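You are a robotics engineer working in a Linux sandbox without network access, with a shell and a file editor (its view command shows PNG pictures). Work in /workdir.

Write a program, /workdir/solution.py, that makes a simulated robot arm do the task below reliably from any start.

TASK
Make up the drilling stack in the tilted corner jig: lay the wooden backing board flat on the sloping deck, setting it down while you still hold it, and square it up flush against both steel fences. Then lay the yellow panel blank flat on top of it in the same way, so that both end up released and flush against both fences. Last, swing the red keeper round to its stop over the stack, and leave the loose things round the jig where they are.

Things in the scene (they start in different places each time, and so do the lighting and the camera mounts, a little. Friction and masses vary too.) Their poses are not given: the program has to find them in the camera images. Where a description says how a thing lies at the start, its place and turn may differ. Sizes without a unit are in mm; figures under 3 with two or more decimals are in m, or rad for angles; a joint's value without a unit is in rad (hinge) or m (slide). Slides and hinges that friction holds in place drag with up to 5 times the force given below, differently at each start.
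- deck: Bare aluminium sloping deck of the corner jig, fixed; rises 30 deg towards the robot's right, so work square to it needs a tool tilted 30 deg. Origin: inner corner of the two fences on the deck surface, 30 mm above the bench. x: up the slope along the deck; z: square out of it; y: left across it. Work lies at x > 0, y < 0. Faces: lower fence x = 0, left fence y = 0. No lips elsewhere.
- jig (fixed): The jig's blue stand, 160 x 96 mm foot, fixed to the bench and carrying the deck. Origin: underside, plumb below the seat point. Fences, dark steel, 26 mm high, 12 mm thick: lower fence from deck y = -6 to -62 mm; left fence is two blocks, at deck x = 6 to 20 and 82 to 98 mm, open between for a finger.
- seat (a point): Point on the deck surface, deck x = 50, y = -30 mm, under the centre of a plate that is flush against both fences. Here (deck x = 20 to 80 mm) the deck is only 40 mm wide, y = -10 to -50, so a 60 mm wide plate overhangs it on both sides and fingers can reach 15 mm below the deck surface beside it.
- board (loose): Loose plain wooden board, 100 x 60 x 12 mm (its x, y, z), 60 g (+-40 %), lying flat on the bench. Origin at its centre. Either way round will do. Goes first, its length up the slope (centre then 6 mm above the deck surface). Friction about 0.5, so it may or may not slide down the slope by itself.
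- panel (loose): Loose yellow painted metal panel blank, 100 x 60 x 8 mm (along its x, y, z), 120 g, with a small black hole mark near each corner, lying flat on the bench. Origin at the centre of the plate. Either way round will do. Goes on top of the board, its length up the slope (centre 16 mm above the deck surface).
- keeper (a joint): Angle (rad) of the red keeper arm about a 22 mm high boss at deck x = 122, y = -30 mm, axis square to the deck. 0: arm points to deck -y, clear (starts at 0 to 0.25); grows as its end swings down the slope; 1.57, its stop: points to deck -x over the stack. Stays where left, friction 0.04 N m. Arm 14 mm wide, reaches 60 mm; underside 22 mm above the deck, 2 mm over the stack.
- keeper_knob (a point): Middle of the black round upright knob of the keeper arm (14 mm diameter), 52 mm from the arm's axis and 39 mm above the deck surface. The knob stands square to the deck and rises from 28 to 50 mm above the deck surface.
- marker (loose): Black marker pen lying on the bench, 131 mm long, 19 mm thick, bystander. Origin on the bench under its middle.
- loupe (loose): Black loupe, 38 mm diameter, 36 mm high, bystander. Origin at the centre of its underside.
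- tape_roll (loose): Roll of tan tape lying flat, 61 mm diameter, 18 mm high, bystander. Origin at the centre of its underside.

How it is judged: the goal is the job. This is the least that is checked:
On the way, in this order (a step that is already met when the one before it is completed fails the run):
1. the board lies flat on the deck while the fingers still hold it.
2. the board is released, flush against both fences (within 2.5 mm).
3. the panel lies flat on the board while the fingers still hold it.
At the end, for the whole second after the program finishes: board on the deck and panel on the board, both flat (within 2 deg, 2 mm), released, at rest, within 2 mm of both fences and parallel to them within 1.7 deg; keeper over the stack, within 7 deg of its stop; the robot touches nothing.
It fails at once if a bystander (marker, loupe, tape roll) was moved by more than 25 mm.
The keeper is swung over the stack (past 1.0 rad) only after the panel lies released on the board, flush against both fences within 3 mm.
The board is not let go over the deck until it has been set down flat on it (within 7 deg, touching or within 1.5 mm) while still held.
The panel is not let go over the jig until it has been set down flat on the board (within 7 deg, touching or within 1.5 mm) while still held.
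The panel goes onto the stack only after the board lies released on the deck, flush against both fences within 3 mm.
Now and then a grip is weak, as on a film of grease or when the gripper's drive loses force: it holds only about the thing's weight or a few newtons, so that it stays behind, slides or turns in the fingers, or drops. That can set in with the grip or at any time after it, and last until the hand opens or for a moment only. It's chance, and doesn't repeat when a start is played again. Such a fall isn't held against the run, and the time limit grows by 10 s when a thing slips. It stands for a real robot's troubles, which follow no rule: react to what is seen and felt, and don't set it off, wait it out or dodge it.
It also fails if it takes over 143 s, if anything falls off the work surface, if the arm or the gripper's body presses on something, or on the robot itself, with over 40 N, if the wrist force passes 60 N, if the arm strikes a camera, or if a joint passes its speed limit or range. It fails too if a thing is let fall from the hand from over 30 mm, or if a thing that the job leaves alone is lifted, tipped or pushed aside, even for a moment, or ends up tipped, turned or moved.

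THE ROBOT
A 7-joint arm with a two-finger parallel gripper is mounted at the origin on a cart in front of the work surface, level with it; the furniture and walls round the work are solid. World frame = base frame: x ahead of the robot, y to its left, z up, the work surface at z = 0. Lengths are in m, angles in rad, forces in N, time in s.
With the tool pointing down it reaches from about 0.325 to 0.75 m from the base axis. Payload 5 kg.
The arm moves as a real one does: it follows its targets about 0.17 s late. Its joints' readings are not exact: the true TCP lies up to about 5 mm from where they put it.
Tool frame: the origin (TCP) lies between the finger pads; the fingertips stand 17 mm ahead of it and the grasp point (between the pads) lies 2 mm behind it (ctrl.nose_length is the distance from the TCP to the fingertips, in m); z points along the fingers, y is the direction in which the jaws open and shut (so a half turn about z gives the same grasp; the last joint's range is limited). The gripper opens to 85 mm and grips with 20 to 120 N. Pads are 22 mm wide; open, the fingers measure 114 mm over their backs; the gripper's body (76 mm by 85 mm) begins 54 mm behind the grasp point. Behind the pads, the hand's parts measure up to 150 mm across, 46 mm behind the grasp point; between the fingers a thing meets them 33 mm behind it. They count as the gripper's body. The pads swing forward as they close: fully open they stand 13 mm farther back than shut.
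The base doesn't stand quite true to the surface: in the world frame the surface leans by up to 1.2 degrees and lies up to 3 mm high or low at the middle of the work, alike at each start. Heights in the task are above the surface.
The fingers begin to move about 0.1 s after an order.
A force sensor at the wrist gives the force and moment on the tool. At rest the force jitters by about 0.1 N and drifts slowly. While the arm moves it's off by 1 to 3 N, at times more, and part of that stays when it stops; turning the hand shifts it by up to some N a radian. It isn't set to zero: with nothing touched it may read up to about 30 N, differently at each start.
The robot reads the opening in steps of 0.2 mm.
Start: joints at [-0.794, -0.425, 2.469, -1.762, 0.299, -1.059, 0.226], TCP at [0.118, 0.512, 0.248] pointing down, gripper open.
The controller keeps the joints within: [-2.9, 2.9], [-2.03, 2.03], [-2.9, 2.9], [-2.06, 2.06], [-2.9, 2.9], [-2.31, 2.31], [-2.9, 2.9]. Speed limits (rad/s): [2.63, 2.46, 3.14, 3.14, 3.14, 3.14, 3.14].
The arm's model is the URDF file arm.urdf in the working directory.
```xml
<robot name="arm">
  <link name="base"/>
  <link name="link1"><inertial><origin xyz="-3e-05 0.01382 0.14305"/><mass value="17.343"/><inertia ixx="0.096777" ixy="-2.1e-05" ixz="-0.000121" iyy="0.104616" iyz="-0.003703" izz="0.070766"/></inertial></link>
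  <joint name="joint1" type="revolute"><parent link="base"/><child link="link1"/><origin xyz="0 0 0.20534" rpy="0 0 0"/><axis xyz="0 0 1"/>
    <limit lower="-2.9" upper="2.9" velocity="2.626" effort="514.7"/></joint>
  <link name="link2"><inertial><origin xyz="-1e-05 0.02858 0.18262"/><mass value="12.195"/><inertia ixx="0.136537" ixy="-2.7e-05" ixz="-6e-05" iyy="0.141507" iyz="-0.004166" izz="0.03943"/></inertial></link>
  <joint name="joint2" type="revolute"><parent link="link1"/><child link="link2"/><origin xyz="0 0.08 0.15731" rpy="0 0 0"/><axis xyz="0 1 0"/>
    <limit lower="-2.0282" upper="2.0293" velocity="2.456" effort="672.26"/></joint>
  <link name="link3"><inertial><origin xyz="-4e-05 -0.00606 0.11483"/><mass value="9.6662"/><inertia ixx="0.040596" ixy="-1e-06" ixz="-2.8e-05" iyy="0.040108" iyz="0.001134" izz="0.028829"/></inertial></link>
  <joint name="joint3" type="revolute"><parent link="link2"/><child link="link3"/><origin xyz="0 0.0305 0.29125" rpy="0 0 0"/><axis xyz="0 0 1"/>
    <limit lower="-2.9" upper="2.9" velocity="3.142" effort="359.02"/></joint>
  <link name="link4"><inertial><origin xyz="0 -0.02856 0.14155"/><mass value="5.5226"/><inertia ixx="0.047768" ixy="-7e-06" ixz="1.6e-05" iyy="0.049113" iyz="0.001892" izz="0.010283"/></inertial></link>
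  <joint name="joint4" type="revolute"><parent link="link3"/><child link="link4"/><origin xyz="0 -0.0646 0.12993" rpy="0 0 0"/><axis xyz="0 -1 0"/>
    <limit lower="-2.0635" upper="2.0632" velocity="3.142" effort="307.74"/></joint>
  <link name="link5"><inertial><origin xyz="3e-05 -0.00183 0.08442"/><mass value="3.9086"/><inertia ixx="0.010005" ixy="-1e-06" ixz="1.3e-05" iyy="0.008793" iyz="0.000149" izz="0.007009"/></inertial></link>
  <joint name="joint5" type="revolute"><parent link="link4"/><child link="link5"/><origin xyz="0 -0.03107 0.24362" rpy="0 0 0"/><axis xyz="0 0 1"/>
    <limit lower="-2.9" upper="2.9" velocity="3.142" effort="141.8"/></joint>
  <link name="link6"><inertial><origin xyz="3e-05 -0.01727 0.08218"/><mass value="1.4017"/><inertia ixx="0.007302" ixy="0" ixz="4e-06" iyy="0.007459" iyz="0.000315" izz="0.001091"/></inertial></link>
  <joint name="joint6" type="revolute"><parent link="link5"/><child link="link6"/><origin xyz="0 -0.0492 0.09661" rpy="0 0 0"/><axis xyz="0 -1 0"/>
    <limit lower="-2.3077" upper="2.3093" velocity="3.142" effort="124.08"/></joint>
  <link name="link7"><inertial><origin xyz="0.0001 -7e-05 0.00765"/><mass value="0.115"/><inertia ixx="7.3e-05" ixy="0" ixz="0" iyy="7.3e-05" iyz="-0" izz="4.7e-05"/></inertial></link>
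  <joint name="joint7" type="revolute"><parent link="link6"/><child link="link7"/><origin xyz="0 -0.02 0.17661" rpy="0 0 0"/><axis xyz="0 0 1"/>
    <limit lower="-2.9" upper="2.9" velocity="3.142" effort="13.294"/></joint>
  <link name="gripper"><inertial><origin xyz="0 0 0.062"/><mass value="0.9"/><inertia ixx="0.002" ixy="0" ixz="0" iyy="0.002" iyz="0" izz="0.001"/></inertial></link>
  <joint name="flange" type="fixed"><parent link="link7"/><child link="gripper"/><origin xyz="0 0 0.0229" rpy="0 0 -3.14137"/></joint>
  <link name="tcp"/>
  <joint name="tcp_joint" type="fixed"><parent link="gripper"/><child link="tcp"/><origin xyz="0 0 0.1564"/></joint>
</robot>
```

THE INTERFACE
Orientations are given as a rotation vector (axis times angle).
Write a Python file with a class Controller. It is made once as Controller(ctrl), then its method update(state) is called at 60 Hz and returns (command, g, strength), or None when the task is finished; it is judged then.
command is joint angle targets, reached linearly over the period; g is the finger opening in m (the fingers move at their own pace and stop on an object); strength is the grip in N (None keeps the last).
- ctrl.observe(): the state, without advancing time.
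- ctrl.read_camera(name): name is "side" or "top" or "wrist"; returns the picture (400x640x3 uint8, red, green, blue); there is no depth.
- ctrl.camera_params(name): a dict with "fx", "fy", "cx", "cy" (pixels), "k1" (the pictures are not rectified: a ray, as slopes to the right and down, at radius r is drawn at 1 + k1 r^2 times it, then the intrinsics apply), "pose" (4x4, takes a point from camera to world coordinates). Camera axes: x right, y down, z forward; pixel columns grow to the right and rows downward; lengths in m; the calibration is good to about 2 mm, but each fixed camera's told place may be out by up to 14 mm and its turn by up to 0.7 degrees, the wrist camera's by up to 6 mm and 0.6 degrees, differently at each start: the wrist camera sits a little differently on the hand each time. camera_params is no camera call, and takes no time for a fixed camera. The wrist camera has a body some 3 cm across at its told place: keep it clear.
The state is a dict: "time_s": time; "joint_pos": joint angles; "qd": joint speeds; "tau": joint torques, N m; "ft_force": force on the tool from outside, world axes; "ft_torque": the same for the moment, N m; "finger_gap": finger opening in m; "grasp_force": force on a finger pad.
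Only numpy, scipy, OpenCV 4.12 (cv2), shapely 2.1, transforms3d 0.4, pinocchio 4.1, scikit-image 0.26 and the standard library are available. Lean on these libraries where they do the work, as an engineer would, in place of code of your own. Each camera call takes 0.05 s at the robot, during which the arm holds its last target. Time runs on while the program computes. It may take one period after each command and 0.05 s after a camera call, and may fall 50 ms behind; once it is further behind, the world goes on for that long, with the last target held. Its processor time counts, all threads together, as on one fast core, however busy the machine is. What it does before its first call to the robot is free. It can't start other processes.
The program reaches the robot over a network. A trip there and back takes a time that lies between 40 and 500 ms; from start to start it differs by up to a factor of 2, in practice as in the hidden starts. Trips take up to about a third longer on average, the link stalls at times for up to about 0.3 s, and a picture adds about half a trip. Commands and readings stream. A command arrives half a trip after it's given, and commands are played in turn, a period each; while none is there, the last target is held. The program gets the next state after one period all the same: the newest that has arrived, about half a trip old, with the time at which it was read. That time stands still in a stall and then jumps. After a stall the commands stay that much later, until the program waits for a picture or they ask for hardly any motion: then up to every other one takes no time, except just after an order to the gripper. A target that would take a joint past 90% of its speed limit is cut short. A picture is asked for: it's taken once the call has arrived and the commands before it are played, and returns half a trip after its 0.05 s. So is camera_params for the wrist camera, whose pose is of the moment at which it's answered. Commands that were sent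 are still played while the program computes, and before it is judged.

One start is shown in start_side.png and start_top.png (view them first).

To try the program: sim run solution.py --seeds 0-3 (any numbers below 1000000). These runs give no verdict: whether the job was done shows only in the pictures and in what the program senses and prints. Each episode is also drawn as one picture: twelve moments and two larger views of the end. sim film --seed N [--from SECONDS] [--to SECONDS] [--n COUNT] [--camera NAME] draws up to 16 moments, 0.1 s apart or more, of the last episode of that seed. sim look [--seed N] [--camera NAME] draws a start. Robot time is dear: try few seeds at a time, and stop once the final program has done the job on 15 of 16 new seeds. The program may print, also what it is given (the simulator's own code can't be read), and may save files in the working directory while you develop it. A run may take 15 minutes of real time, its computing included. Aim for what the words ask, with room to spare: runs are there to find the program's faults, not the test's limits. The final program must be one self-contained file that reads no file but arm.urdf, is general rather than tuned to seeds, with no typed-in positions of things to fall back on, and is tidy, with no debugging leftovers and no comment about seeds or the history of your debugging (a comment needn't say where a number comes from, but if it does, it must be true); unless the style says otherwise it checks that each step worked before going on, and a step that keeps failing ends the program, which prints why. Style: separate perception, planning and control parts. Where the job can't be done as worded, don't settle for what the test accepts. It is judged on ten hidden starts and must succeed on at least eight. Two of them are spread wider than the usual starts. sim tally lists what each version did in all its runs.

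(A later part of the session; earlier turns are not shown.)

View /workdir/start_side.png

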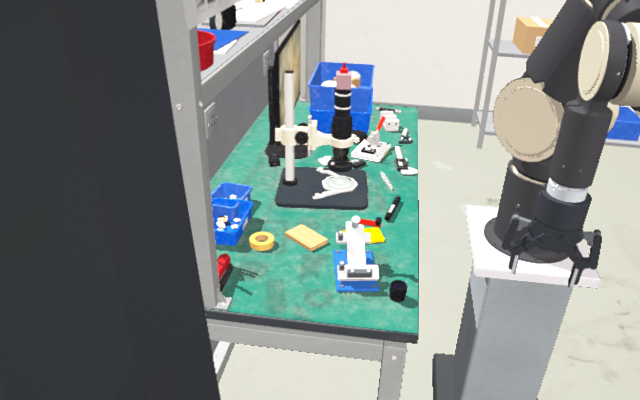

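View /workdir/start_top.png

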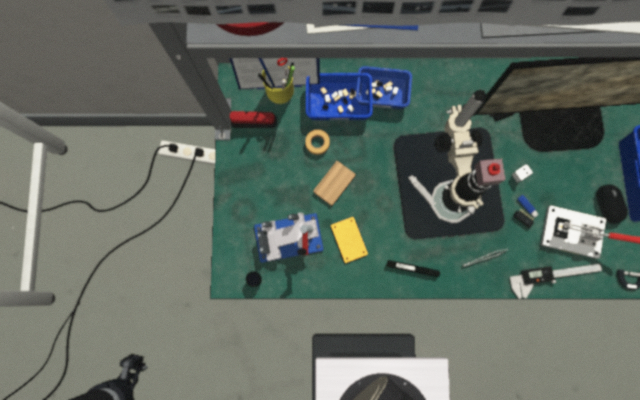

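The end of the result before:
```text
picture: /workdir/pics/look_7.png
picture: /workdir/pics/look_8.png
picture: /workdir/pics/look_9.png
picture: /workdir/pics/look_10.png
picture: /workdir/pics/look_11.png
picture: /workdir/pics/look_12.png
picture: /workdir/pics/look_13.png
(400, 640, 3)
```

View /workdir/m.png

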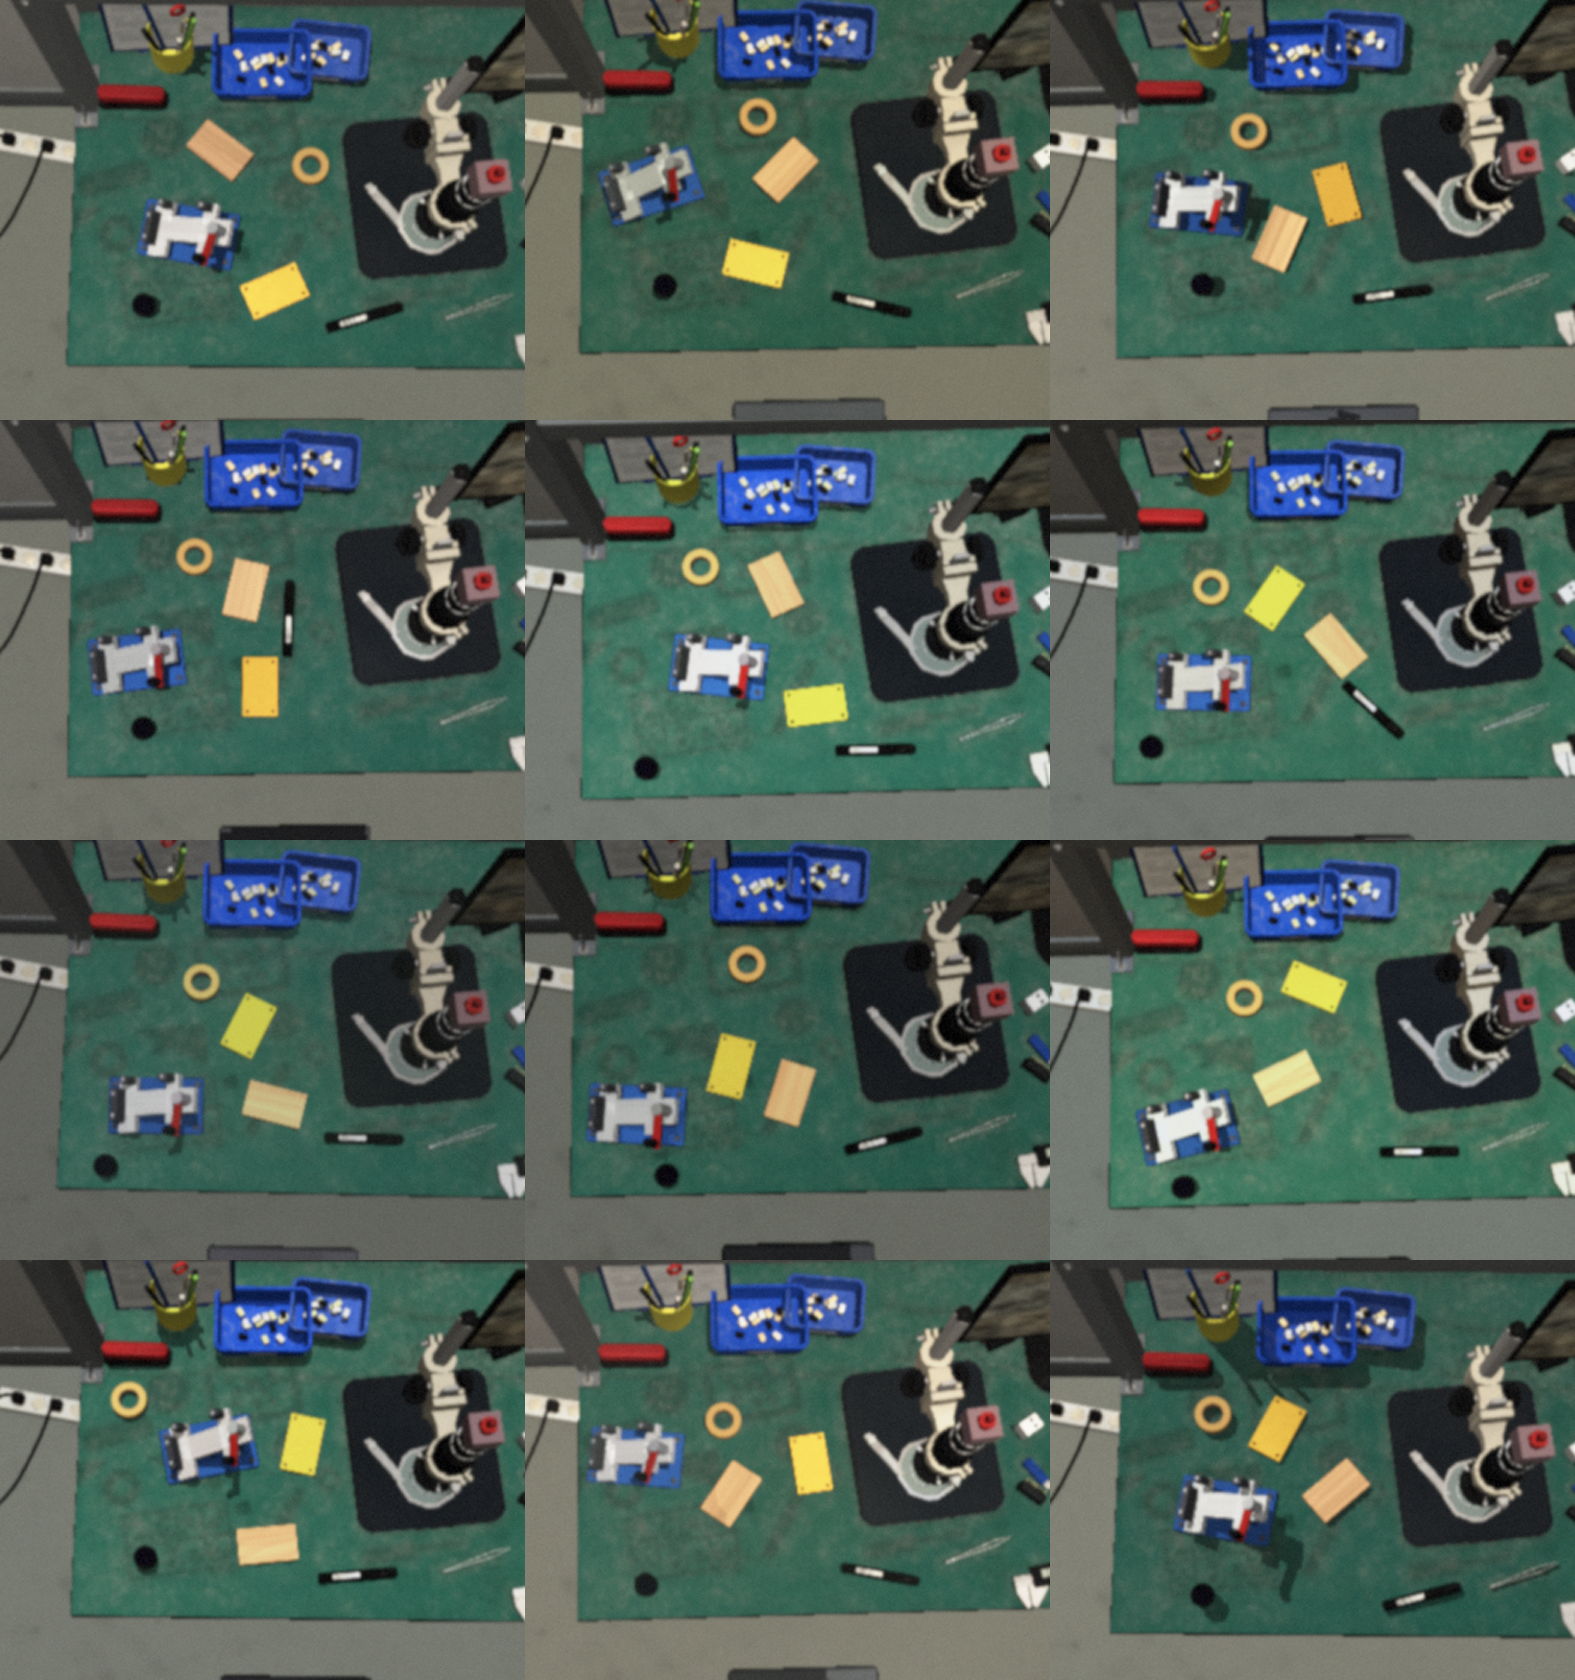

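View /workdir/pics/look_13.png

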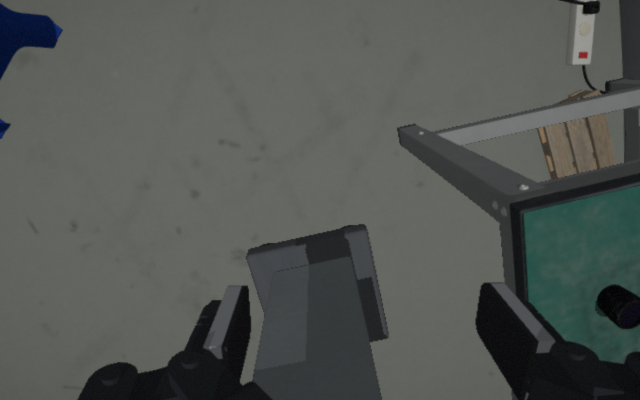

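```bash
cd /workdir; mkdir -p d; cat > probe0.py <<'E'
import numpy as np, pickle, time
class Controller:
    def __init__(s,c):
        s.c=c; s.n=0
        print([a for a in dir(c) if not a.startswith('_')], c.nose_length)
        s.q=np.array(c.observe()['joint_pos'])
        print(c.observe())
        for n in ['side','top','wrist']:
            p=c.camera_params(n); print(n,p)
    def update(s,st):
        s.n+=1
        if s.n<8: print(st['time_s'])
        if s.n>20: return None
        return s.q,0.085,None
E
sim run probe0.py --seeds 0
```

```text
seed 0: ran (2.1 s)
  peaks (forces smoothed over 0.04 s; joint_speed as a share of its limit): {'wrist_N': 0.03, 'joint_speed': 0.0}
  printed:
    ['Unreachable', 'camera_params', 'nose_length', 'observe', 'read_camera'] 0.017
    {'time_s': 0.0, 'joint_pos': array([-0.79439009, -0.42532876,  2.4695495 , -1.76270281,  0.29894872,
           -1.05869661,  0.22580232]), 'qd': array([-0.003078  , -0.00133948, -0.00246941, -0.00022598,  0.0013153 ,
            0.00505298,  0.00057237]), 'tau': array([-6.31224561e-01,  5.52599125e+01, -1.44963117e+01,  2.32810224e+01,
           -1.87155893e+00, -1.44934628e-02,  3.71291488e-02]), 'ft_force': array([ 3.10112318,  5.64521866, -9.43563791]), 'ft_torque': array([ 0.14866558, -0.18698669, -0.06447452]), 'grasp_force': 0.0, 'finger_gap': 0.085484}
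    side {'fx': 538.643677152753, 'fy': 538.643677152753, 'cx': 326.84407177112865, 'cy': 203.46711157748248, 'k1': -0.07987832843950253, 'pose': array([[-9.94554798e-01, -5.05643276e-02,  9.11263030e-02,
             3.75174793e-01],
           [-1.04213766e-01,  4.78389303e-01, -8.71942180e-01,
             1.28951564e+00],
           [ 4.95321487e-04, -8.76690894e-01, -4.81053875e-01,
             7.32637866e-01],
           [ 0.00000000e+00,  0.00000000e+00,  0.00000000e+00,
             1.00000000e+00]])}
    top {'fx': 558.555490003186, 'fy': 558.555490003186, 'cx': 321.4800630462939, 'cy': 198.80562580316712, 'k1': 0.008790403534591271, 'pose': array([[-0.0030546 , -0.98709873,  0.16008365,  0.30909822],
           [-0.99997447,  0.00198094, -0.006866  ,  0.16452068],
           [ 0.0064603 , -0.16010054, -0.98707957,  1.40107493],
           [ 0.        ,  0.        ,  0.        ,  1.        ]])}
    wrist {'fx': 397.0708078630004, 'fy': 397.0708078630004, 'cx': 317.1016741595805, 'cy': 201.45910473467046, 'k1': -0.07990299761592637, 'pose': array([[ 9.74365594e-01, -2.14247122e-01, -6.86284167e-02,
             1.20648584e-01],
           [-2.24970142e-01, -9.27443012e-01, -2.98727126e-01,
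             5.92338959e-01],
           [ 3.52481584e-04,  3.06508778e-01, -9.51867766e-01,
             3.74394189e-01],
           [ 0.00000000e+00,  0.00000000e+00,  0.00000000e+00,
             1.00000000e+00]])}
    0.1583
    0.1667
    0.1833
    0.2
    0.2167
    0.2333
    0.2583
seed 0 drawn, picture: /workdir/pics/film_1_0.png
1 run
```

```bash
cd /workdir; cat > kin.py <<'E'
import numpy as np, pinocchio as pin
from scipy.spatial.transform import Rotation as Rot
M=pin.buildModelFromUrdf('arm.urdf'); D=M.createData(); F=M.getFrameId('tcp')
LIM=np.array([2.9,2.03,2.9,2.06,2.9,2.31,2.9])
Q0=np.array([-0.794,-0.425,2.469,-1.762,0.299,-1.059,0.226])
def fk(q):
    pin.framesForwardKinematics(M,D,np.array(q)); return D.oMf[F].homogeneous.copy()
def ik(T,q,q3=2.6,n=100):
    q=q.copy()
    for i in range(n):
        A=fk(q); e=np.r_[T[:3,3]-A[:3,3],pin.log3(T[:3,:3]@A[:3,:3].T),q3-q[2]]
        if np.abs(e).max()<1e-6: break
        J=np.vstack([pin.computeFrameJacobian(M,D,q,F,pin.LOCAL_WORLD_ALIGNED),np.eye(7)[2]])
        d=np.linalg.solve(J.T@J+1e-6*np.eye(7),J.T@e); q+=d*min(1,.3/np.abs(d).max())
    return q,np.abs(e).max()
def pose(R,p):
    T=np.eye(4);T[:3,:3]=R;T[:3,3]=p;return T
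def Rz(a): return Rot.from_euler('z',a).as_matrix()
def Ry(a): return Rot.from_euler('y',a).as_matrix()
def Rx(a): return Rot.from_euler('x',a).as_matrix()
def down(yaw): return Rz(yaw)@Rx(np.pi)
def deckR(yaw): return Rz(yaw-np.pi/2)@Ry(-np.pi/6)
E
python -c "
from kin import *
np.set_printoptions(precision=4,suppress=True,linewidth=150)
T=fk([-0.79439009, -0.42532876,  2.4695495 , -1.76270281,  0.29894872,-1.05869661,  0.22580232]);print(T)
C=np.array([[ 9.74365594e-01, -2.14247122e-01, -6.86284167e-02,1.20648584e-01],[-2.24970142e-01, -9.27443012e-01, -2.98727126e-01,5.92338959e-01],[ 3.52481584e-04,  3.06508778e-01, -9.51867766e-01,3.74394189e-01],[0,0,0,1]])
print(np.linalg.inv(T)@C)
for i in range(1,8): print(D.oMi[i].translation)
for q3 in (2.0,2.47,2.8):
  print(q3)
  for p in [(.4,.05,0),(.65,.05,0),(.4,.3,0),(.65,.3,0),(.36,.1,.2),(.5,.2,.25)]:
    q,e=ik(pose(down(0),p),Q0,q3);print(p,q,'%.0e'%e,D.oMi[4].translation)
  for p in [(.42,.33,.06),(.6,.33,.06),(.55,.2,.06),(.42,.25,.06)]:
   for f in (0,np.pi):
    q,e=ik(pose(deckR(0)@down(f),p),Q0,q3);print('jig',f>0,p,q,'%.0e'%e,D.oMi[4].translation)
"

```

View /workdir/pics/film_1_0.png

```text
[[ 0.2249  0.9744  0.0003  0.1181]
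 [ 0.9744 -0.2249 -0.0008  0.5113]
 [-0.0007  0.0005 -1.      0.248 ]
 [ 0.      0.      0.      1.    ]]
[[-0.0001 -0.9521 -0.3058  0.0795]
 [ 1.     -0.     -0.0001 -0.0157]
 [ 0.0001 -0.3058  0.9521 -0.1264]
 [ 0.      0.      0.      1.    ]]
[0.     0.     0.2053]
[0.0571 0.0561 0.3627]
[-0.0054  0.1632  0.628 ]
[0.0188 0.2107 0.7629]
[0.0487 0.4274 0.6513]
[0.098  0.5116 0.6039]
[0.118  0.5114 0.4273]
2.0
(0.4, 0.05, 0) [-1.8891 -1.4719  2.     -2.1775  1.7404 -1.1631 -0.9388] 7e-11 [0.2598 0.3496 0.4627]
(0.65, 0.05, 0) [-2.2581 -1.4884  2.     -1.2943  1.3616 -1.1848 -0.352 ] 2e-08 [0.3694 0.2336 0.4559]
(0.4, 0.3, 0) [-1.471  -1.4422  2.     -1.8671  1.5684 -1.1239 -0.1681] 8e-12 [0.0958 0.4218 0.4749]
(0.65, 0.3, 0) [-2.0327 -1.5327  2.     -0.9735  1.2867 -1.2425  0.1908] 1e-10 [0.3096 0.3135 0.4374]
(0.36, 0.1, 0.2) [-1.3462 -0.4141  2.     -2.2845  0.6223 -0.6908  0.1731] 5e-02 [0.1176 0.0805 0.7862]
(0.5, 0.2, 0.25) [-1.6739 -0.7807  2.     -1.6446  0.75   -1.2192  0.1584] 3e-09 [0.1629 0.2392 0.7032]
jig False (0.42, 0.33, 0.06) [-1.4462 -1.5187  2.     -1.3219  0.9237 -1.4198  2.1236] 2e-08 [0.0844 0.4314 0.4432]
jig True (0.42, 0.33, 0.06) [-1.4462 -1.5187  2.     -1.3219  0.9237 -1.4198 -1.018 ] 3e-08 [0.0844 0.4314 0.4432]
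jig False (0.6, 0.33, 0.06) [-1.9774 -1.63    2.     -0.4663  0.8234 -1.6871  2.325 ] 9e-07 [0.2938 0.335  0.3964]
jig True (0.6, 0.33, 0.06) [-1.9774 -1.63    2.     -0.4663  0.8234 -1.6871 -0.8166] 2e-07 [0.2938 0.335  0.3964]
jig False (0.55, 0.2, 0.06) [-1.7375 -1.528   2.     -1.2933  0.8637 -1.3023  1.9053] 3e-07 [0.2049 0.3897 0.4394]
jig True (0.55, 0.2, 0.06) [-1.7375 -1.528   2.     -1.2933  0.8637 -1.3023 -1.2362] 2e-08 [0.2049 0.3897 0.4394]
jig False (0.42, 0.25, 0.06) [-1.4293 -1.5049  2.     -1.5722  0.9594 -1.2842  1.934 ] 2e-08 [0.0773 0.4316 0.449 ]
jig True (0.42, 0.25, 0.06) [-1.4293 -1.5049  2.     -1.5722  0.9594 -1.2842 -1.2076] 4e-07 [0.0773 0.4316 0.449 ]
2.47
(0.4, 0.05, 0) [-1.9951 -0.9837  2.47   -2.1765  1.4095 -0.5526 -0.6504] 3e-11 [0.282  0.233  0.6294]
(0.65, 0.05, 0) [-2.3347 -1.2048  2.47   -1.3332  0.8409 -0.8941 -0.0811] 2e-10 [0.3784 0.1622 0.5509]
(0.4, 0.3, 0) [-1.5742 -1.038   2.47   -1.8888  1.1017 -0.6446  0.1777] 4e-07 [0.1622 0.3418 0.6112]
(0.65, 0.3, 0) [-2.0817 -1.3092  2.47   -1.02    0.773  -1.0368  0.396 ] 7e-08 [0.3344 0.2671 0.5104]
(0.36, 0.1, 0.2) [-1.2714  0.5111  2.47   -2.4886 -0.3851 -1.0932  1.4595] 5e-02 [ 0.1795 -0.0999  0.7661]
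(0.5, 0.2, 0.25) [-1.7893 -0.4678  2.47   -1.7045  0.3233 -1.0828  0.5792] 7e-07 [0.1906 0.1155 0.7567]
jig False (0.42, 0.33, 0.06) [-1.5193 -1.2067  2.47   -1.3806  0.4517 -1.2417  2.4722] 4e-11 [0.1413 0.387  0.5502]
jig True (0.42, 0.33, 0.06) [-1.5193 -1.2067  2.47   -1.3806  0.4517 -1.2417 -0.6694] 6e-10 [0.1413 0.387  0.5502]
jig False (0.6, 0.33, 0.06) [-1.9599 -1.4774  2.47   -0.5653  0.37   -1.6213  2.443 ] 3e-10 [0.3067 0.3234 0.442 ]
jig True (0.6, 0.33, 0.06) [-1.9599 -1.4774  2.47   -0.5653  0.37   -1.6213 -0.6986] 1e-07 [0.3067 0.3234 0.442 ]
jig False (0.55, 0.2, 0.06) [-1.8065 -1.2216  2.47   -1.3639  0.3489 -1.1457  2.2678] 5e-08 [0.2458 0.3338 0.5445]
jig True (0.55, 0.2, 0.06) [-1.8065 -1.2216  2.47   -1.3639  0.3489 -1.1457 -0.8738] 8e-11 [0.2458 0.3338 0.5445]
jig False (0.42, 0.25, 0.06) [-1.5129 -1.1332  2.47   -1.6411  0.449  -1.0622  2.3775] 4e-07 [0.1397 0.3732 0.5776]
jig True (0.42, 0.25, 0.06) [-1.5129 -1.1332  2.47   -1.6411  0.449  -1.0622 -0.7641] 5e-08 [0.1397 0.3732 0.5776]
2.8
(0.4, 0.05, 0) [-2.1108 -0.7907  2.8    -2.2119  0.9704 -0.2928 -0.1644] 1e-09 [0.2931 0.1556 0.6743]
(0.65, 0.05, 0) [-2.4547 -1.0622  2.8    -1.3632  0.4252 -0.7885  0.2063] 8e-10 [0.385  0.0941 0.5866]
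(0.4, 0.3, 0) [-1.7077 -0.8589  2.8    -1.9365  0.6204 -0.4514  0.6341] 6e-09 [0.2114 0.2785 0.6542]
(0.65, 0.3, 0) [-2.1759 -1.1889  2.8    -1.0443  0.3875 -0.966   0.6057] 1e-10 [0.3587 0.2173 0.5397]
(0.36, 0.1, 0.2) [-1.6975  0.1166  2.8    -2.3897 -0.0514 -0.8625  1.1378] 9e-08 [ 0.1611 -0.0916  0.7784]
(0.5, 0.2, 0.25) [-1.9831 -0.3903  2.8    -1.6897  0.1445 -1.0864  0.7729] 1e-08 [0.2132 0.0598 0.7604]
jig False (0.42, 0.33, 0.06) [-1.651  -1.0537  2.8    -1.3921  0.1402 -1.2348  2.7298] 4e-12 [0.1993 0.3405 0.5897]
jig True (0.42, 0.33, 0.06) [-1.651  -1.0537  2.8    -1.3921  0.1402 -1.2348 -0.4118] 2e-11 [0.1993 0.3405 0.5897]
jig False (0.6, 0.33, 0.06) [-2.0062 -1.3869  2.8    -0.5849  0.0589 -1.6357  2.5534] 2e-07 [0.3284 0.2996 0.4609]
jig True (0.6, 0.33, 0.06) [-2.0062 -1.3869  2.8    -0.5848  0.0589 -1.6357 -0.5882] 1e-08 [0.3284 0.2996 0.4609]
jig False (0.55, 0.2, 0.06) [-1.9377 -1.0691  2.8    -1.3798  0.0111 -1.1625  2.5306] 1e-08 [0.2887 0.2735 0.5842]
jig True (0.55, 0.2, 0.06) [-1.9377 -1.0691  2.8    -1.3798  0.0111 -1.1625 -0.6109] 8e-07 [0.2887 0.2735 0.5842]
jig False (0.42, 0.25, 0.06) [-1.6632 -0.9561  2.8    -1.6605  0.112  -1.0575  2.6958] 3e-07 [0.2012 0.3144 0.6232]
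jig True (0.42, 0.25, 0.06) [-1.6632 -0.9561  2.8    -1.6605  0.112  -1.0575 -0.4458] 2e-11 [0.2012 0.3144 0.6232]
```

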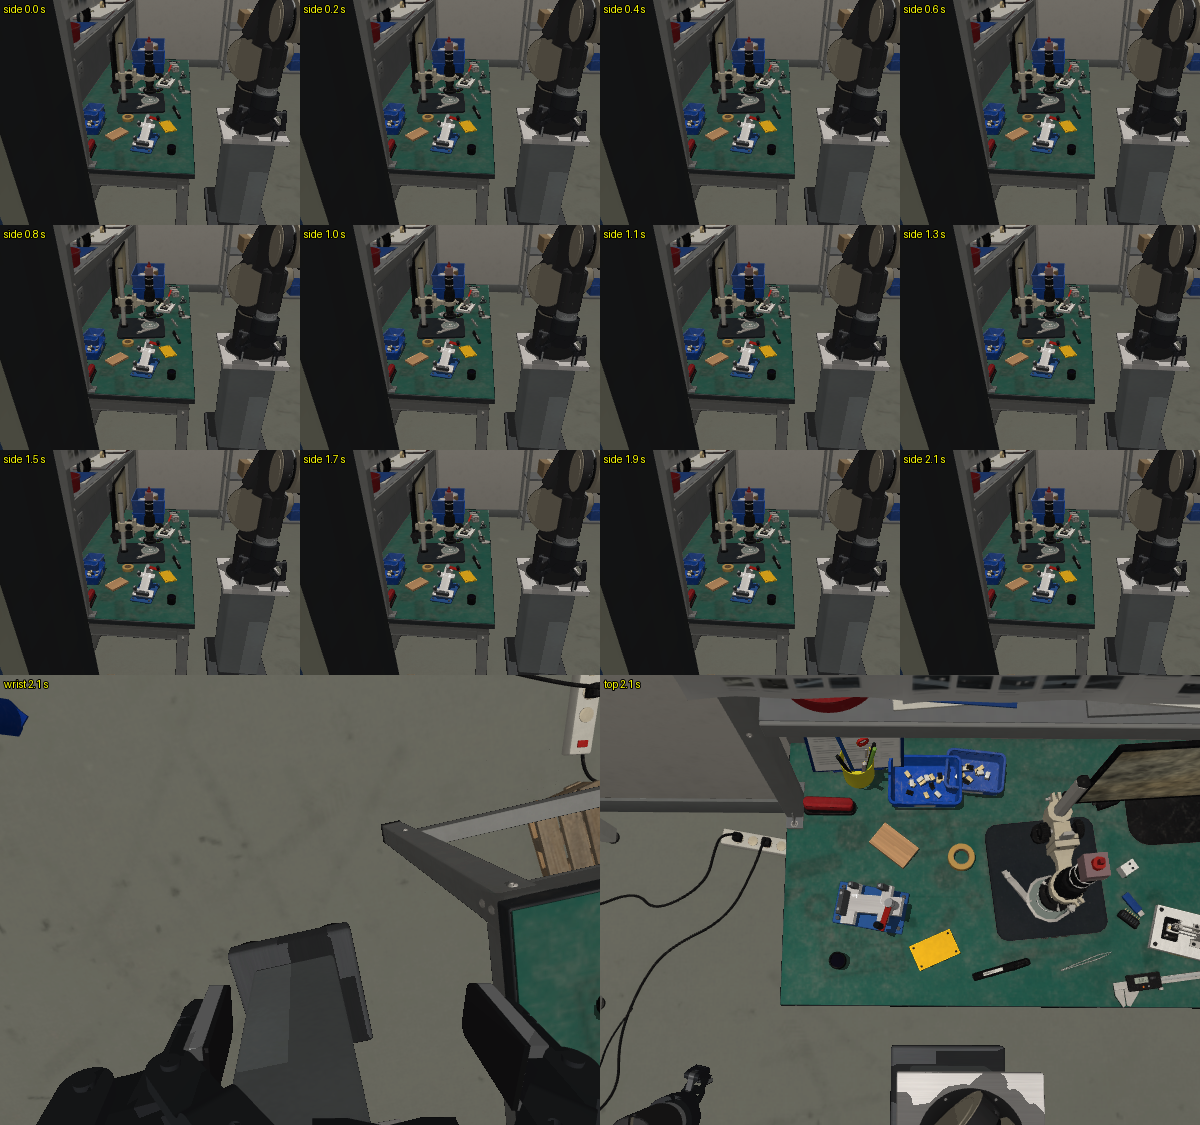

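```bash
cd /workdir; cat > t1.py <<'E'
from kin import *
import cv2
np.set_printoptions(precision=3,suppress=True,linewidth=150)
P=np.array([[-0.0030546 , -0.98709873,  0.16008365,  0.30909822],[-0.99997447,  0.00198094, -0.006866  ,  0.16452068],[ 0.0064603 , -0.16010054, -0.98707957,  1.40107493]])
def bp(u,v,z=0):
    d=P[:,:3]@np.array([(u-321.5)/558.5,(v-198.8)/558.5,1]);return P[:,3]+d*(z-P[2,3])/d[2]
for i in range(1,13):
    im=cv2.imread(f'pics/look_{i}.png');h=cv2.cvtColor(im,cv2.COLOR_BGR2HSV)
    m=((h[...,0]>8)&(h[...,0]<38)&(h[...,1]>70)&(h[...,2]>130)).astype(np.uint8)
    n,l,s,c=cv2.connectedComponentsWithStats(m)
    print(i-1,[(bp(*c[k])[:2],s[k,4],np.median(h[l==k],0)) for k in range(1,n) if s[k,4]>600 and 200<c[k][0]<430])
for n,u,v,z in [('mic base tl',400,135,0),('bl',410,235,0),('head',497,168,.35),('post',222,130,0),('front',215,295,0),('bins',340,115,0.05),('shelf',300,50,.45)]: print(n,bp(u,v,z))
for r in [(.36,.0,0),(.36,.1,0),(.4,.05,0),(.4,.05,.1),(.4,.05,.2),(.45,.1,.15)]:
  print(r)
  q=Q0
  for q3 in (2.9,2.5,2.0,1.7,1.4,1.1):
    q,e=ik(pose(down(0),r),q,q3);print('   ',q,'%.0e'%e,D.oMi[4].translation)
E
python t1.py
```

```text
0 [(array([0.665, 0.168]), np.int32(934), array([ 15., 111., 209.])), (array([0.422, 0.077]), np.int32(1078), array([ 24., 162., 247.]))]
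1 [(array([0.63 , 0.098]), np.int32(981), array([ 18., 117., 230.])), (array([0.469, 0.151]), np.int32(1047), array([ 26., 162., 242.]))]
2 [(array([0.587, 0.054]), np.int32(954), array([ 21., 176., 230.])), (array([0.511, 0.152]), np.int32(966), array([ 18., 109., 230.]))]
3 [(array([0.63 , 0.124]), np.int32(938), array([ 18.,  99., 231.])), (array([0.463, 0.101]), np.int32(1001), array([ 22., 170., 239.]))]
4 [(array([0.639, 0.116]), np.int32(940), array([ 20.,  95., 231.])), (array([0.431, 0.051]), np.int32(1028), array([ 30., 153., 233.]))]
5 [(array([0.616, 0.16 ]), np.int32(930), array([ 30., 155., 229.])), (array([0.533, 0.057]), np.int32(932), array([ 22.,  95., 226.]))]
6 [(array([0.602, 0.119]), np.int32(914), array([ 30., 155., 201.])), (array([0.467, 0.076]), np.int32(927), array([ 22.,  86., 200.]))]
7 [(array([0.532, 0.192]), np.int32(982), array([ 26. , 167.5, 214. ])), (array([0.487, 0.092]), np.int32(981), array([ 18., 109., 213.]))]
8 [(array([0.67 , 0.092]), np.int32(945), array([ 29., 156., 231.])), (array([0.511, 0.14 ]), np.int32(945), array([ 28.,  82., 231.]))]
9 [(array([0.604, 0.027]), np.int32(958), array([ 28., 160., 232.])), (array([0.433, 0.089]), np.int32(982), array([ 19., 101., 232.]))]
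10 [(array([0.571, 0.056]), np.int32(989), array([ 25., 158., 248.])), (array([0.52 , 0.191]), np.int32(972), array([ 17., 110., 231.]))]
11 [(array([0.632, 0.156]), np.int32(949), array([ 22., 173., 231.])), (array([0.525, 0.056]), np.int32(987), array([ 16., 112., 225.]))]
mic base tl [ 0.703 -0.049  0.   ]
bl [ 0.444 -0.068  0.   ]
head [ 0.539 -0.181  0.35 ]
post [0.717 0.412 0.   ]
front [0.296 0.419 0.   ]
bins [0.741 0.108 0.05 ]
shelf [0.735 0.196 0.45 ]
(0.36, 0.0, 0)
    [-2.229 -0.735  2.9   -2.331  1.068 -0.184 -0.329] 4e-08 [0.303 0.108 0.685]
    [-2.096 -0.955  2.5   -2.298  1.576 -0.51  -0.939] 2e-09 [0.301 0.197 0.638]
    [-1.979 -1.514  2.    -2.311  1.828 -1.219 -1.182] 6e-07 [0.292 0.328 0.445]
    [-2.004 -1.917  1.7   -2.306  1.913 -1.709 -1.168] 1e-09 [0.283 0.329 0.28 ]
    [-2.1   -2.208  1.4   -2.288  1.996 -2.088 -1.076] 2e-10 [0.276 0.275 0.163]
    [-2.237 -2.378  1.1   -2.26   2.098 -2.348 -0.931] 5e-11 [0.269 0.211 0.098]
(0.36, 0.1, 0)
    [-1.969 -0.738  2.9   -2.305  0.965 -0.197  0.036] 3e-08 [0.265 0.184 0.685]
    [-1.835 -0.955  2.5   -2.26   1.51  -0.512 -0.601] 3e-10 [0.241 0.268 0.637]
    [-1.718 -1.498  2.    -2.269  1.8   -1.198 -0.873] 3e-07 [0.197 0.391 0.452]
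    [-1.741 -1.894  1.7   -2.264  1.901 -1.68  -0.867] 6e-10 [0.188 0.394 0.29 ]
    [-1.834 -2.188  1.4   -2.247  1.996 -2.06  -0.777] 2e-10 [0.195 0.341 0.171]
    [-1.971 -2.361  1.1   -2.22   2.108 -2.324 -0.633] 3e-11 [0.206 0.279 0.104]
(0.4, 0.05, 0)
    [-2.148 -0.748  2.9   -2.24   0.778 -0.234  0.05 ] 7e-11 [0.295 0.136 0.682]
    [-2.005 -0.962  2.5   -2.177  1.379 -0.524 -0.618] 7e-10 [0.283 0.225 0.635]
    [-1.889 -1.472  2.    -2.177  1.74  -1.163 -0.939] 8e-07 [0.26  0.35  0.463]
    [-1.907 -1.851  1.7   -2.173  1.874 -1.625 -0.948] 3e-10 [0.252 0.36  0.308]
    [-1.995 -2.144  1.4   -2.157  1.994 -2.003 -0.866] 1e-10 [0.251 0.313 0.188]
    [-2.13  -2.324  1.1   -2.132  2.126 -2.271 -0.724] 2e-11 [0.253 0.251 0.117]
(0.4, 0.05, 0.1)
    [-2.079 -0.373  2.9   -2.343  0.205 -0.443  0.652] 4e-10 [0.219 0.037 0.761]
    [-1.872 -0.543  2.5   -2.282  0.686 -0.51   0.08 ] 8e-08 [0.21  0.128 0.743]
    [-1.811 -1.021  2.    -2.183  1.29  -0.939 -0.638] 6e-08 [0.211 0.286 0.633]
    [-1.867 -1.418  1.7   -2.151  1.512 -1.38  -0.861] 6e-11 [0.232 0.354 0.49 ]
    [-1.986 -1.767  1.4   -2.119  1.653 -1.817 -0.937] 2e-10 [0.263 0.349 0.343]
    [-2.144 -2.001  1.1   -2.079  1.771 -2.169 -0.915] 2e-11 [0.289 0.298 0.239]
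(0.4, 0.05, 0.2)
    [-2.043 -0.054  2.9   -2.255  0.017 -0.834  0.845] 4e-07 [ 0.158 -0.072  0.784]
    [-1.683  0.035  2.5   -2.324 -0.028 -0.846  0.835] 5e-10 [ 0.155 -0.071  0.782]
    [-1.477 -0.287  2.    -2.251  0.366 -0.8    0.277] 8e-03 [0.133 0.106 0.776]
    [-1.71  -0.943  1.7   -2.096  1.054 -1.176 -0.517] 8e-07 [0.16  0.284 0.662]
    [-1.901 -1.385  1.4   -2.032  1.329 -1.638 -0.816] 1e-09 [0.225 0.348 0.503]
    [-2.105 -1.684  1.1   -1.977  1.487 -2.047 -0.934] 9e-11 [0.286 0.324 0.372]
(0.45, 0.1, 0.15)
    [-2.095 -0.356  2.9   -2.095  0.129 -0.704  0.72 ] 3e-08 [0.216 0.028 0.763]
    [-1.847 -0.471  2.5   -2.091  0.43  -0.71   0.372] 2e-09 [0.199 0.106 0.756]
    [-1.747 -0.895  2.    -1.994  1.019 -0.985 -0.276] 2e-10 [0.186 0.263 0.672]
    [-1.802 -1.257  1.7   -1.943  1.318 -1.342 -0.554] 7e-11 [0.203 0.343 0.554]
    [-1.92  -1.589  1.4   -1.902  1.532 -1.738 -0.682] 3e-11 [0.238 0.363 0.419]
    [-2.077 -1.827  1.1   -1.857  1.708 -2.086 -0.695] 8e-12 [0.276 0.33  0.312]
```

```bash
cd /workdir; sim look --seed 0 --camera side; python -c "
import cv2,numpy as np
a=cv2.imread('pics/look_14.png');b=cv2.imread('pics/look_1.png')
cv2.imwrite('m.png',np.vstack([cv2.resize(x,None,fx=2,fy=2,interpolation=cv2.INTER_CUBIC) for x in (a,b)]))
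from kin import *
np.set_printoptions(precision=3,suppress=True,linewidth=150)
Q1=np.array([.4,.3,0,-1.8,0,-1,0])
for r in [(.34,.0,0),(.36,.1,0),(.4,.05,0),(.4,.05,.1),(.4,.05,.2),(.45,.1,.15),(.7,.15,0),(.5,.2,.25)]:
  print(r)
  for q3 in (-.4,0,.4):
    q,e=ik(pose(down(0),r),Q1,q3);print('   ',q,'%.0e'%e,D.oMi[4].translation,D.oMi[5].translation)
for p in [(.42,.33,.06),(.62,.35,.06),(.55,.2,.06),(.42,.25,.06)]:
   for f in (0,np.pi):
    q,e=ik(pose(deckR(0)@down(f),p),Q1,0);print('jig',f>0,p,q,'%.0e'%e,D.oMi[4].translation)
q,e=ik(pose(down(0),(.48,.2,.22)),Q1,0)
for s in np.linspace(0,1,11): T=fk(Q0+(q-Q0)*s);print(T[:3,3],T[:3,2])
"
```

View /workdir/m.png

```text
picture: /workdir/pics/look_14.png
(0.34, 0.0, 0)
    [ 0.407  0.862 -0.4   -2.008  0.788 -0.43  -0.603] 1e-07 [0.258 0.167 0.656] [0.346 0.08  0.444]
    [ 0.161  0.684  0.    -2.252 -0.    -0.205  0.16 ] 2e-09 [0.255 0.088 0.689] [0.309 0.065 0.45 ]
    [-0.335  0.606  0.4   -2.549 -1.464 -0.225  1.461] 6e-08 [ 0.263 -0.038  0.694] [ 0.269 -0.014  0.45 ]
(0.36, 0.1, 0)
    [ 0.668  0.887 -0.4   -1.918  0.711 -0.481 -0.245] 2e-10 [0.212 0.232 0.648] [0.333 0.178 0.442]
    [ 0.417  0.709 -0.    -2.148  0.    -0.285  0.417] 5e-09 [0.232 0.153 0.682] [0.307 0.152 0.449]
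    [ 0.015  0.618  0.4   -2.424 -1.036 -0.266  1.367] 9e-07 [0.264 0.055 0.691] [0.287 0.089 0.449]
(0.4, 0.05, 0)
    [ 0.51   0.913 -0.4   -1.835  0.657 -0.529 -0.331] 2e-07 [0.253 0.2   0.64 ] [0.376 0.131 0.439]
    [ 0.26   0.734 -0.    -2.056  0.    -0.352  0.259] 1e-10 [0.261 0.117 0.675] [0.35  0.108 0.447]
    [-0.099  0.641  0.4   -2.307 -0.805 -0.329  1.004] 2e-07 [0.276 0.024 0.685] [0.325 0.061 0.447]
(0.4, 0.05, 0.1)
    [ 0.536  0.668 -0.4   -1.851  0.384 -0.699 -0.085] 4e-07 [0.181 0.167 0.709] [0.344 0.124 0.53 ]
    [ 0.26   0.499  0.    -2.022 -0.    -0.621  0.259] 8e-11 [0.183 0.096 0.733] [0.328 0.102 0.534]
    [-0.059  0.399  0.4   -2.186 -0.27  -0.602  0.537] 3e-07 [0.19  0.04  0.741] [0.318 0.081 0.536]
(0.4, 0.05, 0.2)
    [ 0.555  0.466 -0.4   -1.776  0.218 -0.943  0.065] 9e-10 [0.115 0.131 0.75 ] [0.317 0.114 0.613]
    [ 0.26   0.313  0.    -1.913 -0.    -0.915  0.259] 2e-08 [0.114 0.078 0.763] [0.308 0.097 0.615]
    [-0.071  0.212  0.4   -2.045 -0.105 -0.903  0.386] 4e-11 [0.117 0.043 0.769] [0.304 0.086 0.616]
(0.45, 0.1, 0.15)
    [ 0.596  0.666 -0.4   -1.637  0.312 -0.902  0.078] 1e-08 [0.17  0.177 0.709] [0.369 0.163 0.566]
    [ 0.337  0.503  0.    -1.793  0.    -0.846  0.337] 1e-07 [0.177 0.11  0.732] [0.359 0.141 0.57 ]
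    [ 0.032  0.404  0.4   -1.946 -0.209 -0.831  0.545] 8e-09 [0.187 0.057 0.74 ] [0.353 0.122 0.571]
(0.7, 0.15, 0)
    [ 0.372  1.402 -0.4   -0.555  0.42  -1.228  0.152] 3e-09 [0.364 0.197 0.458] [0.6   0.205 0.388]
    [ 0.287  1.263  0.    -0.715 -0.    -1.164  0.287] 2e-07 [0.372 0.158 0.49 ] [0.595 0.191 0.394]
    [ 0.123  1.152  0.4   -0.921 -0.404 -1.133  0.472] 3e-09 [0.386 0.099 0.511] [0.591 0.172 0.397]
(0.5, 0.2, 0.25)
    [ 0.695  0.693 -0.4   -1.241  0.264 -1.258  0.298] 8e-09 [0.159 0.199 0.703] [0.392 0.239 0.636]
    [ 0.482  0.54   0.    -1.385 -0.    -1.217  0.481] 4e-10 [0.171 0.141 0.724] [0.388 0.219 0.639]
    [ 0.209  0.44   0.4   -1.534 -0.179 -1.204  0.639] 7e-08 [0.187 0.092 0.733] [0.386 0.202 0.641]
jig False (0.42, 0.33, 0.06) [ 0.958  1.09   0.    -1.128 -0.298 -1.373  2.654] 4e-07 [0.177 0.332 0.557]
jig True (0.42, 0.33, 0.06) [ 0.958  1.09   0.    -1.128 -0.298 -1.373 -0.487] 6e-09 [0.177 0.332 0.557]
jig False (0.62, 0.35, 0.06) [ 0.767  1.498  0.    -0.217 -0.346 -1.794  2.338] 5e-02 [0.271 0.325 0.336]
jig True (0.62, 0.35, 0.06) [ 0.767  1.571  0.    -0.052 -0.358 -1.881 -0.836] 5e-02 [0.268 0.323 0.419]
jig False (0.55, 0.2, 0.06) [ 0.675  1.108  0.    -1.108 -0.418 -1.296  2.436] 9e-10 [0.266 0.271 0.551]
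jig True (0.55, 0.2, 0.06) [ 0.675  1.108  0.    -1.108 -0.418 -1.296 -0.705] 7e-09 [0.266 0.271 0.551]
jig False (0.42, 0.25, 0.06) [ 0.879  0.971  0.    -1.418 -0.351 -1.193  2.653] 3e-08 [0.187 0.297 0.6  ]
jig True (0.42, 0.25, 0.06) [ 0.879  0.971  0.    -1.418 -0.351 -1.193 -0.489] 6e-12 [0.187 0.297 0.6  ]
[0.118 0.512 0.248] [ 0. -0. -1.]
[0.157 0.537 0.316] [ 0.021  0.148 -0.989]
[0.2   0.544 0.372] [ 0.03   0.269 -0.963]
[0.249 0.536 0.411] [ 0.033  0.358 -0.933]
[0.299 0.515 0.426] [ 0.032  0.413 -0.91 ]
[0.349 0.484 0.418] [ 0.029  0.433 -0.901]
[0.393 0.445 0.389] [ 0.024  0.417 -0.908]
[0.429 0.397 0.345] [ 0.016  0.366 -0.931]
[0.454 0.34  0.295] [ 0.006  0.278 -0.961]
[0.47  0.274 0.25 ] [-0.001  0.155 -0.988]
[0.48 0.2  0.22] [ 0. -0. -1.]
```

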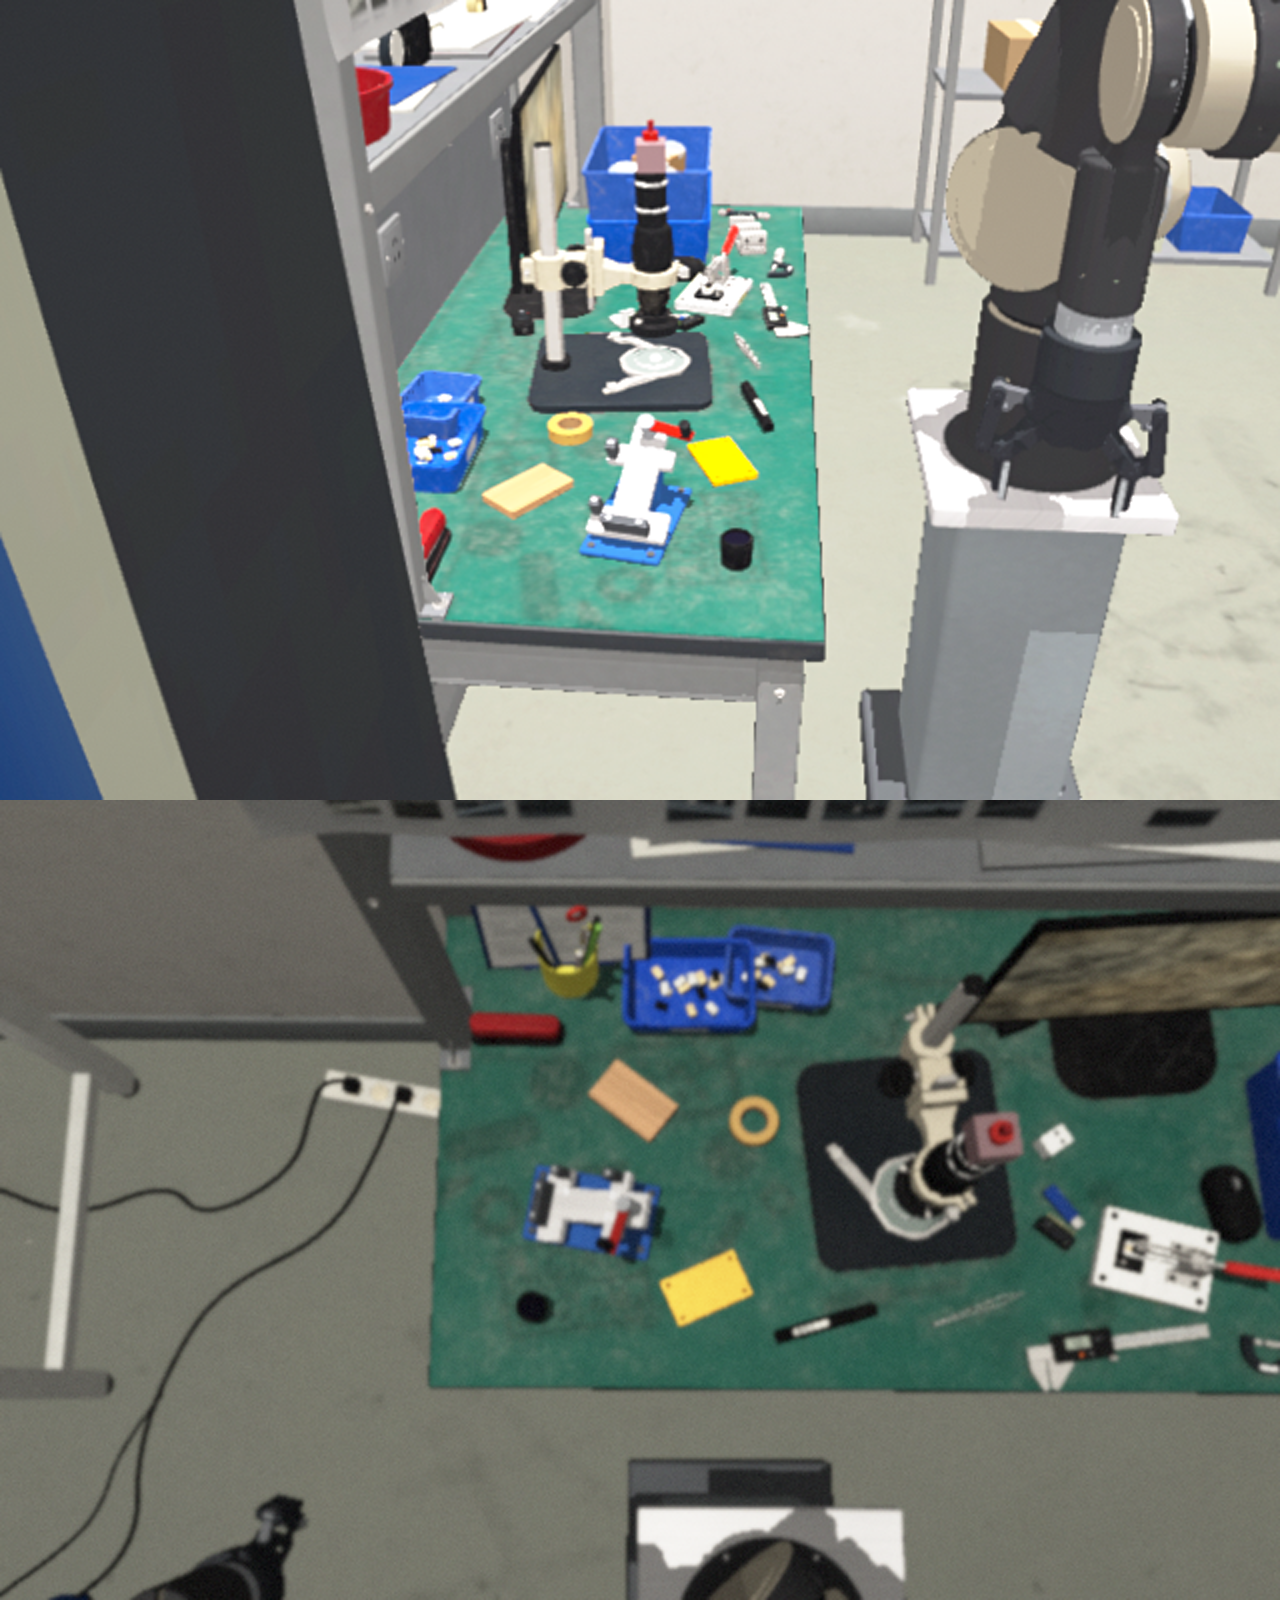

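```bash
cd /workdir; cat > pbase.py <<'E'
import pickle, cv2
def q3of(T):
    w=T[:3,3]-.356*T[:3,2]
    return float(np.interp(np.hypot(w[0],w[1]),[.36,.55,.68,.8],[-.45,0,.2,1.0]))
class Base:
    def __init__(s,c):
        s.c=c; s.q=np.array(c.observe()['joint_pos']); s.g=.085; s.f=None; s.log=[]; s.shots=[]; s.gen=s.run(); s.tag=''
    def update(s,st):
        s.st=st; s.log.append((dict(st),s.q.copy(),s.g,s.tag))
        try: next(s.gen)
        except StopIteration:
            pickle.dump((s.log,s.shots),open('/workdir/d/%s_%d.pkl'%(s.name,int(s.shots[0]['par']['fx']*1000)),'wb')); return None
        return s.q,s.g,s.f
    def wait(s,t):
        for i in range(int(t*60)): yield
    def mj(s,q,t):
        a=s.q.copy();n=int(t*60)
        for i in range(1,n+1):
            u=i/n; s.q=a+(q-a)*(u**3*(10-15*u+6*u*u)); yield
    def ml(s,T,t=None,lin=False):
        A=fk(s.q); w=pin.log3(A[:3,:3].T@T[:3,:3])
        if t is None: t=max(.6,np.linalg.norm(T[:3,3]-A[:3,3])/.15,np.linalg.norm(w)/.8)
        n=int(t*60)
        for i in range(1,n+1):
            u=i/n;u=u if lin else u**3*(10-15*u+6*u*u)
            B=pose(A[:3,:3]@pin.exp3(w*u),A[:3,3]+u*(T[:3,3]-A[:3,3])); s.q=ik(B,s.q,q3of(B),10)[0]; yield
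    def snap(s,name,cam='wrist'):
        yield from s.wait(.6)
        im=s.c.read_camera(cam); o=s.c.observe(); p=s.c.camera_params(cam)
        s.shots.append(dict(name=name,im=im,par=p,q=s.q.copy(),st=o,cam=cam))
E
cat > p1.py <<'E'
class Controller(Base):
    name='p1'
    def run(s):
        yield from s.snap('top','top'); yield from s.snap('side','side'); yield from s.snap('start')
        T=pose(down(0),(.45,.2,.2)); yield from s.mj(ik(T,np.array([.4,.3,0,-1.8,0,-1,0]),q3of(T))[0],3.5)
        yield from s.snap('over')
        c=np.array([.522,.235,.055]); yaw=-.12
        Dk=pose(deckR(yaw),c)
        for nm,R,p in [('v0',down(0),c+[0,0,.13]),('v1',down(-np.pi/2),c+[0,0,.13])]:
            yield from s.ml(pose(R,p)); yield from s.snap(nm)
        for nm,R,p in [('t10',down(0),(0,0,.1)),('t6',down(0),(0,0,.065)),('tl',down(0)@Rx(.4),(0,-.03,.09)),('tr',down(0)@Rx(-.4),(0,.03,.09)),('tq',down(np.pi/2),(0,0,.09)),('tb',down(np.pi*.85),(0,0,.09))]:
            yield from s.ml(Dk@pose(R,p)); yield from s.snap(nm)
        yield from s.ml(pose(down(0),c+[0,0,.14]))
        b=np.array([.422,.077,0])
        for nm,R,p in [('pa',down(-1.13),b+[0,0,.14]),('pb',down(-1.13),b+[0,0,.06])]:
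            yield from s.ml(pose(R,p)); yield from s.snap(nm)
        for g in (.074,.06,.03,0):
            s.g=g; yield from s.wait(.5); yield from s.snap('g%d'%(g*1000))
        s.tag='touch'
        T=pose(down(-1.13),b+[0,0,.036]); yield from s.ml(T); yield from s.wait(.8)
        f0=s.st['ft_force'].copy()
        while abs(s.st['ft_force'][2]-f0[2])<3 and T[2,3]>.015:
            T[2,3]-=.002/60; s.q=ik(T,s.q,q3of(T),10)[0]; yield
        yield from s.wait(1.5); s.tag='up'
        yield from s.ml(pose(T[:3,:3],T[:3,3]+[0,0,.003]),1.5,True)
        yield from s.ml(pose(down(0),b+[0,0,.14]))
        b=np.array([.665,.168,0])
        yield from s.ml(pose(down(1.0),b+[-.03,-.03,.12])); yield from s.snap('board')
E
cat kin.py pbase.py p1.py > probe.py; time sim run probe.py --seeds 0; ls d
```

```text
seed 0: ran (56.38 s, 0.06 s of it while the program computed)
  peaks (forces smoothed over 0.04 s; joint_speed as a share of its limit): {'wrist_N': 37.62, 'joint_speed': 0.81}
seed 0 drawn, picture: /workdir/pics/film_2_0.png
1 run
p1_558555.pkl

real	0m48.410s
user	0m0.033s
sys	0m0.002s
```

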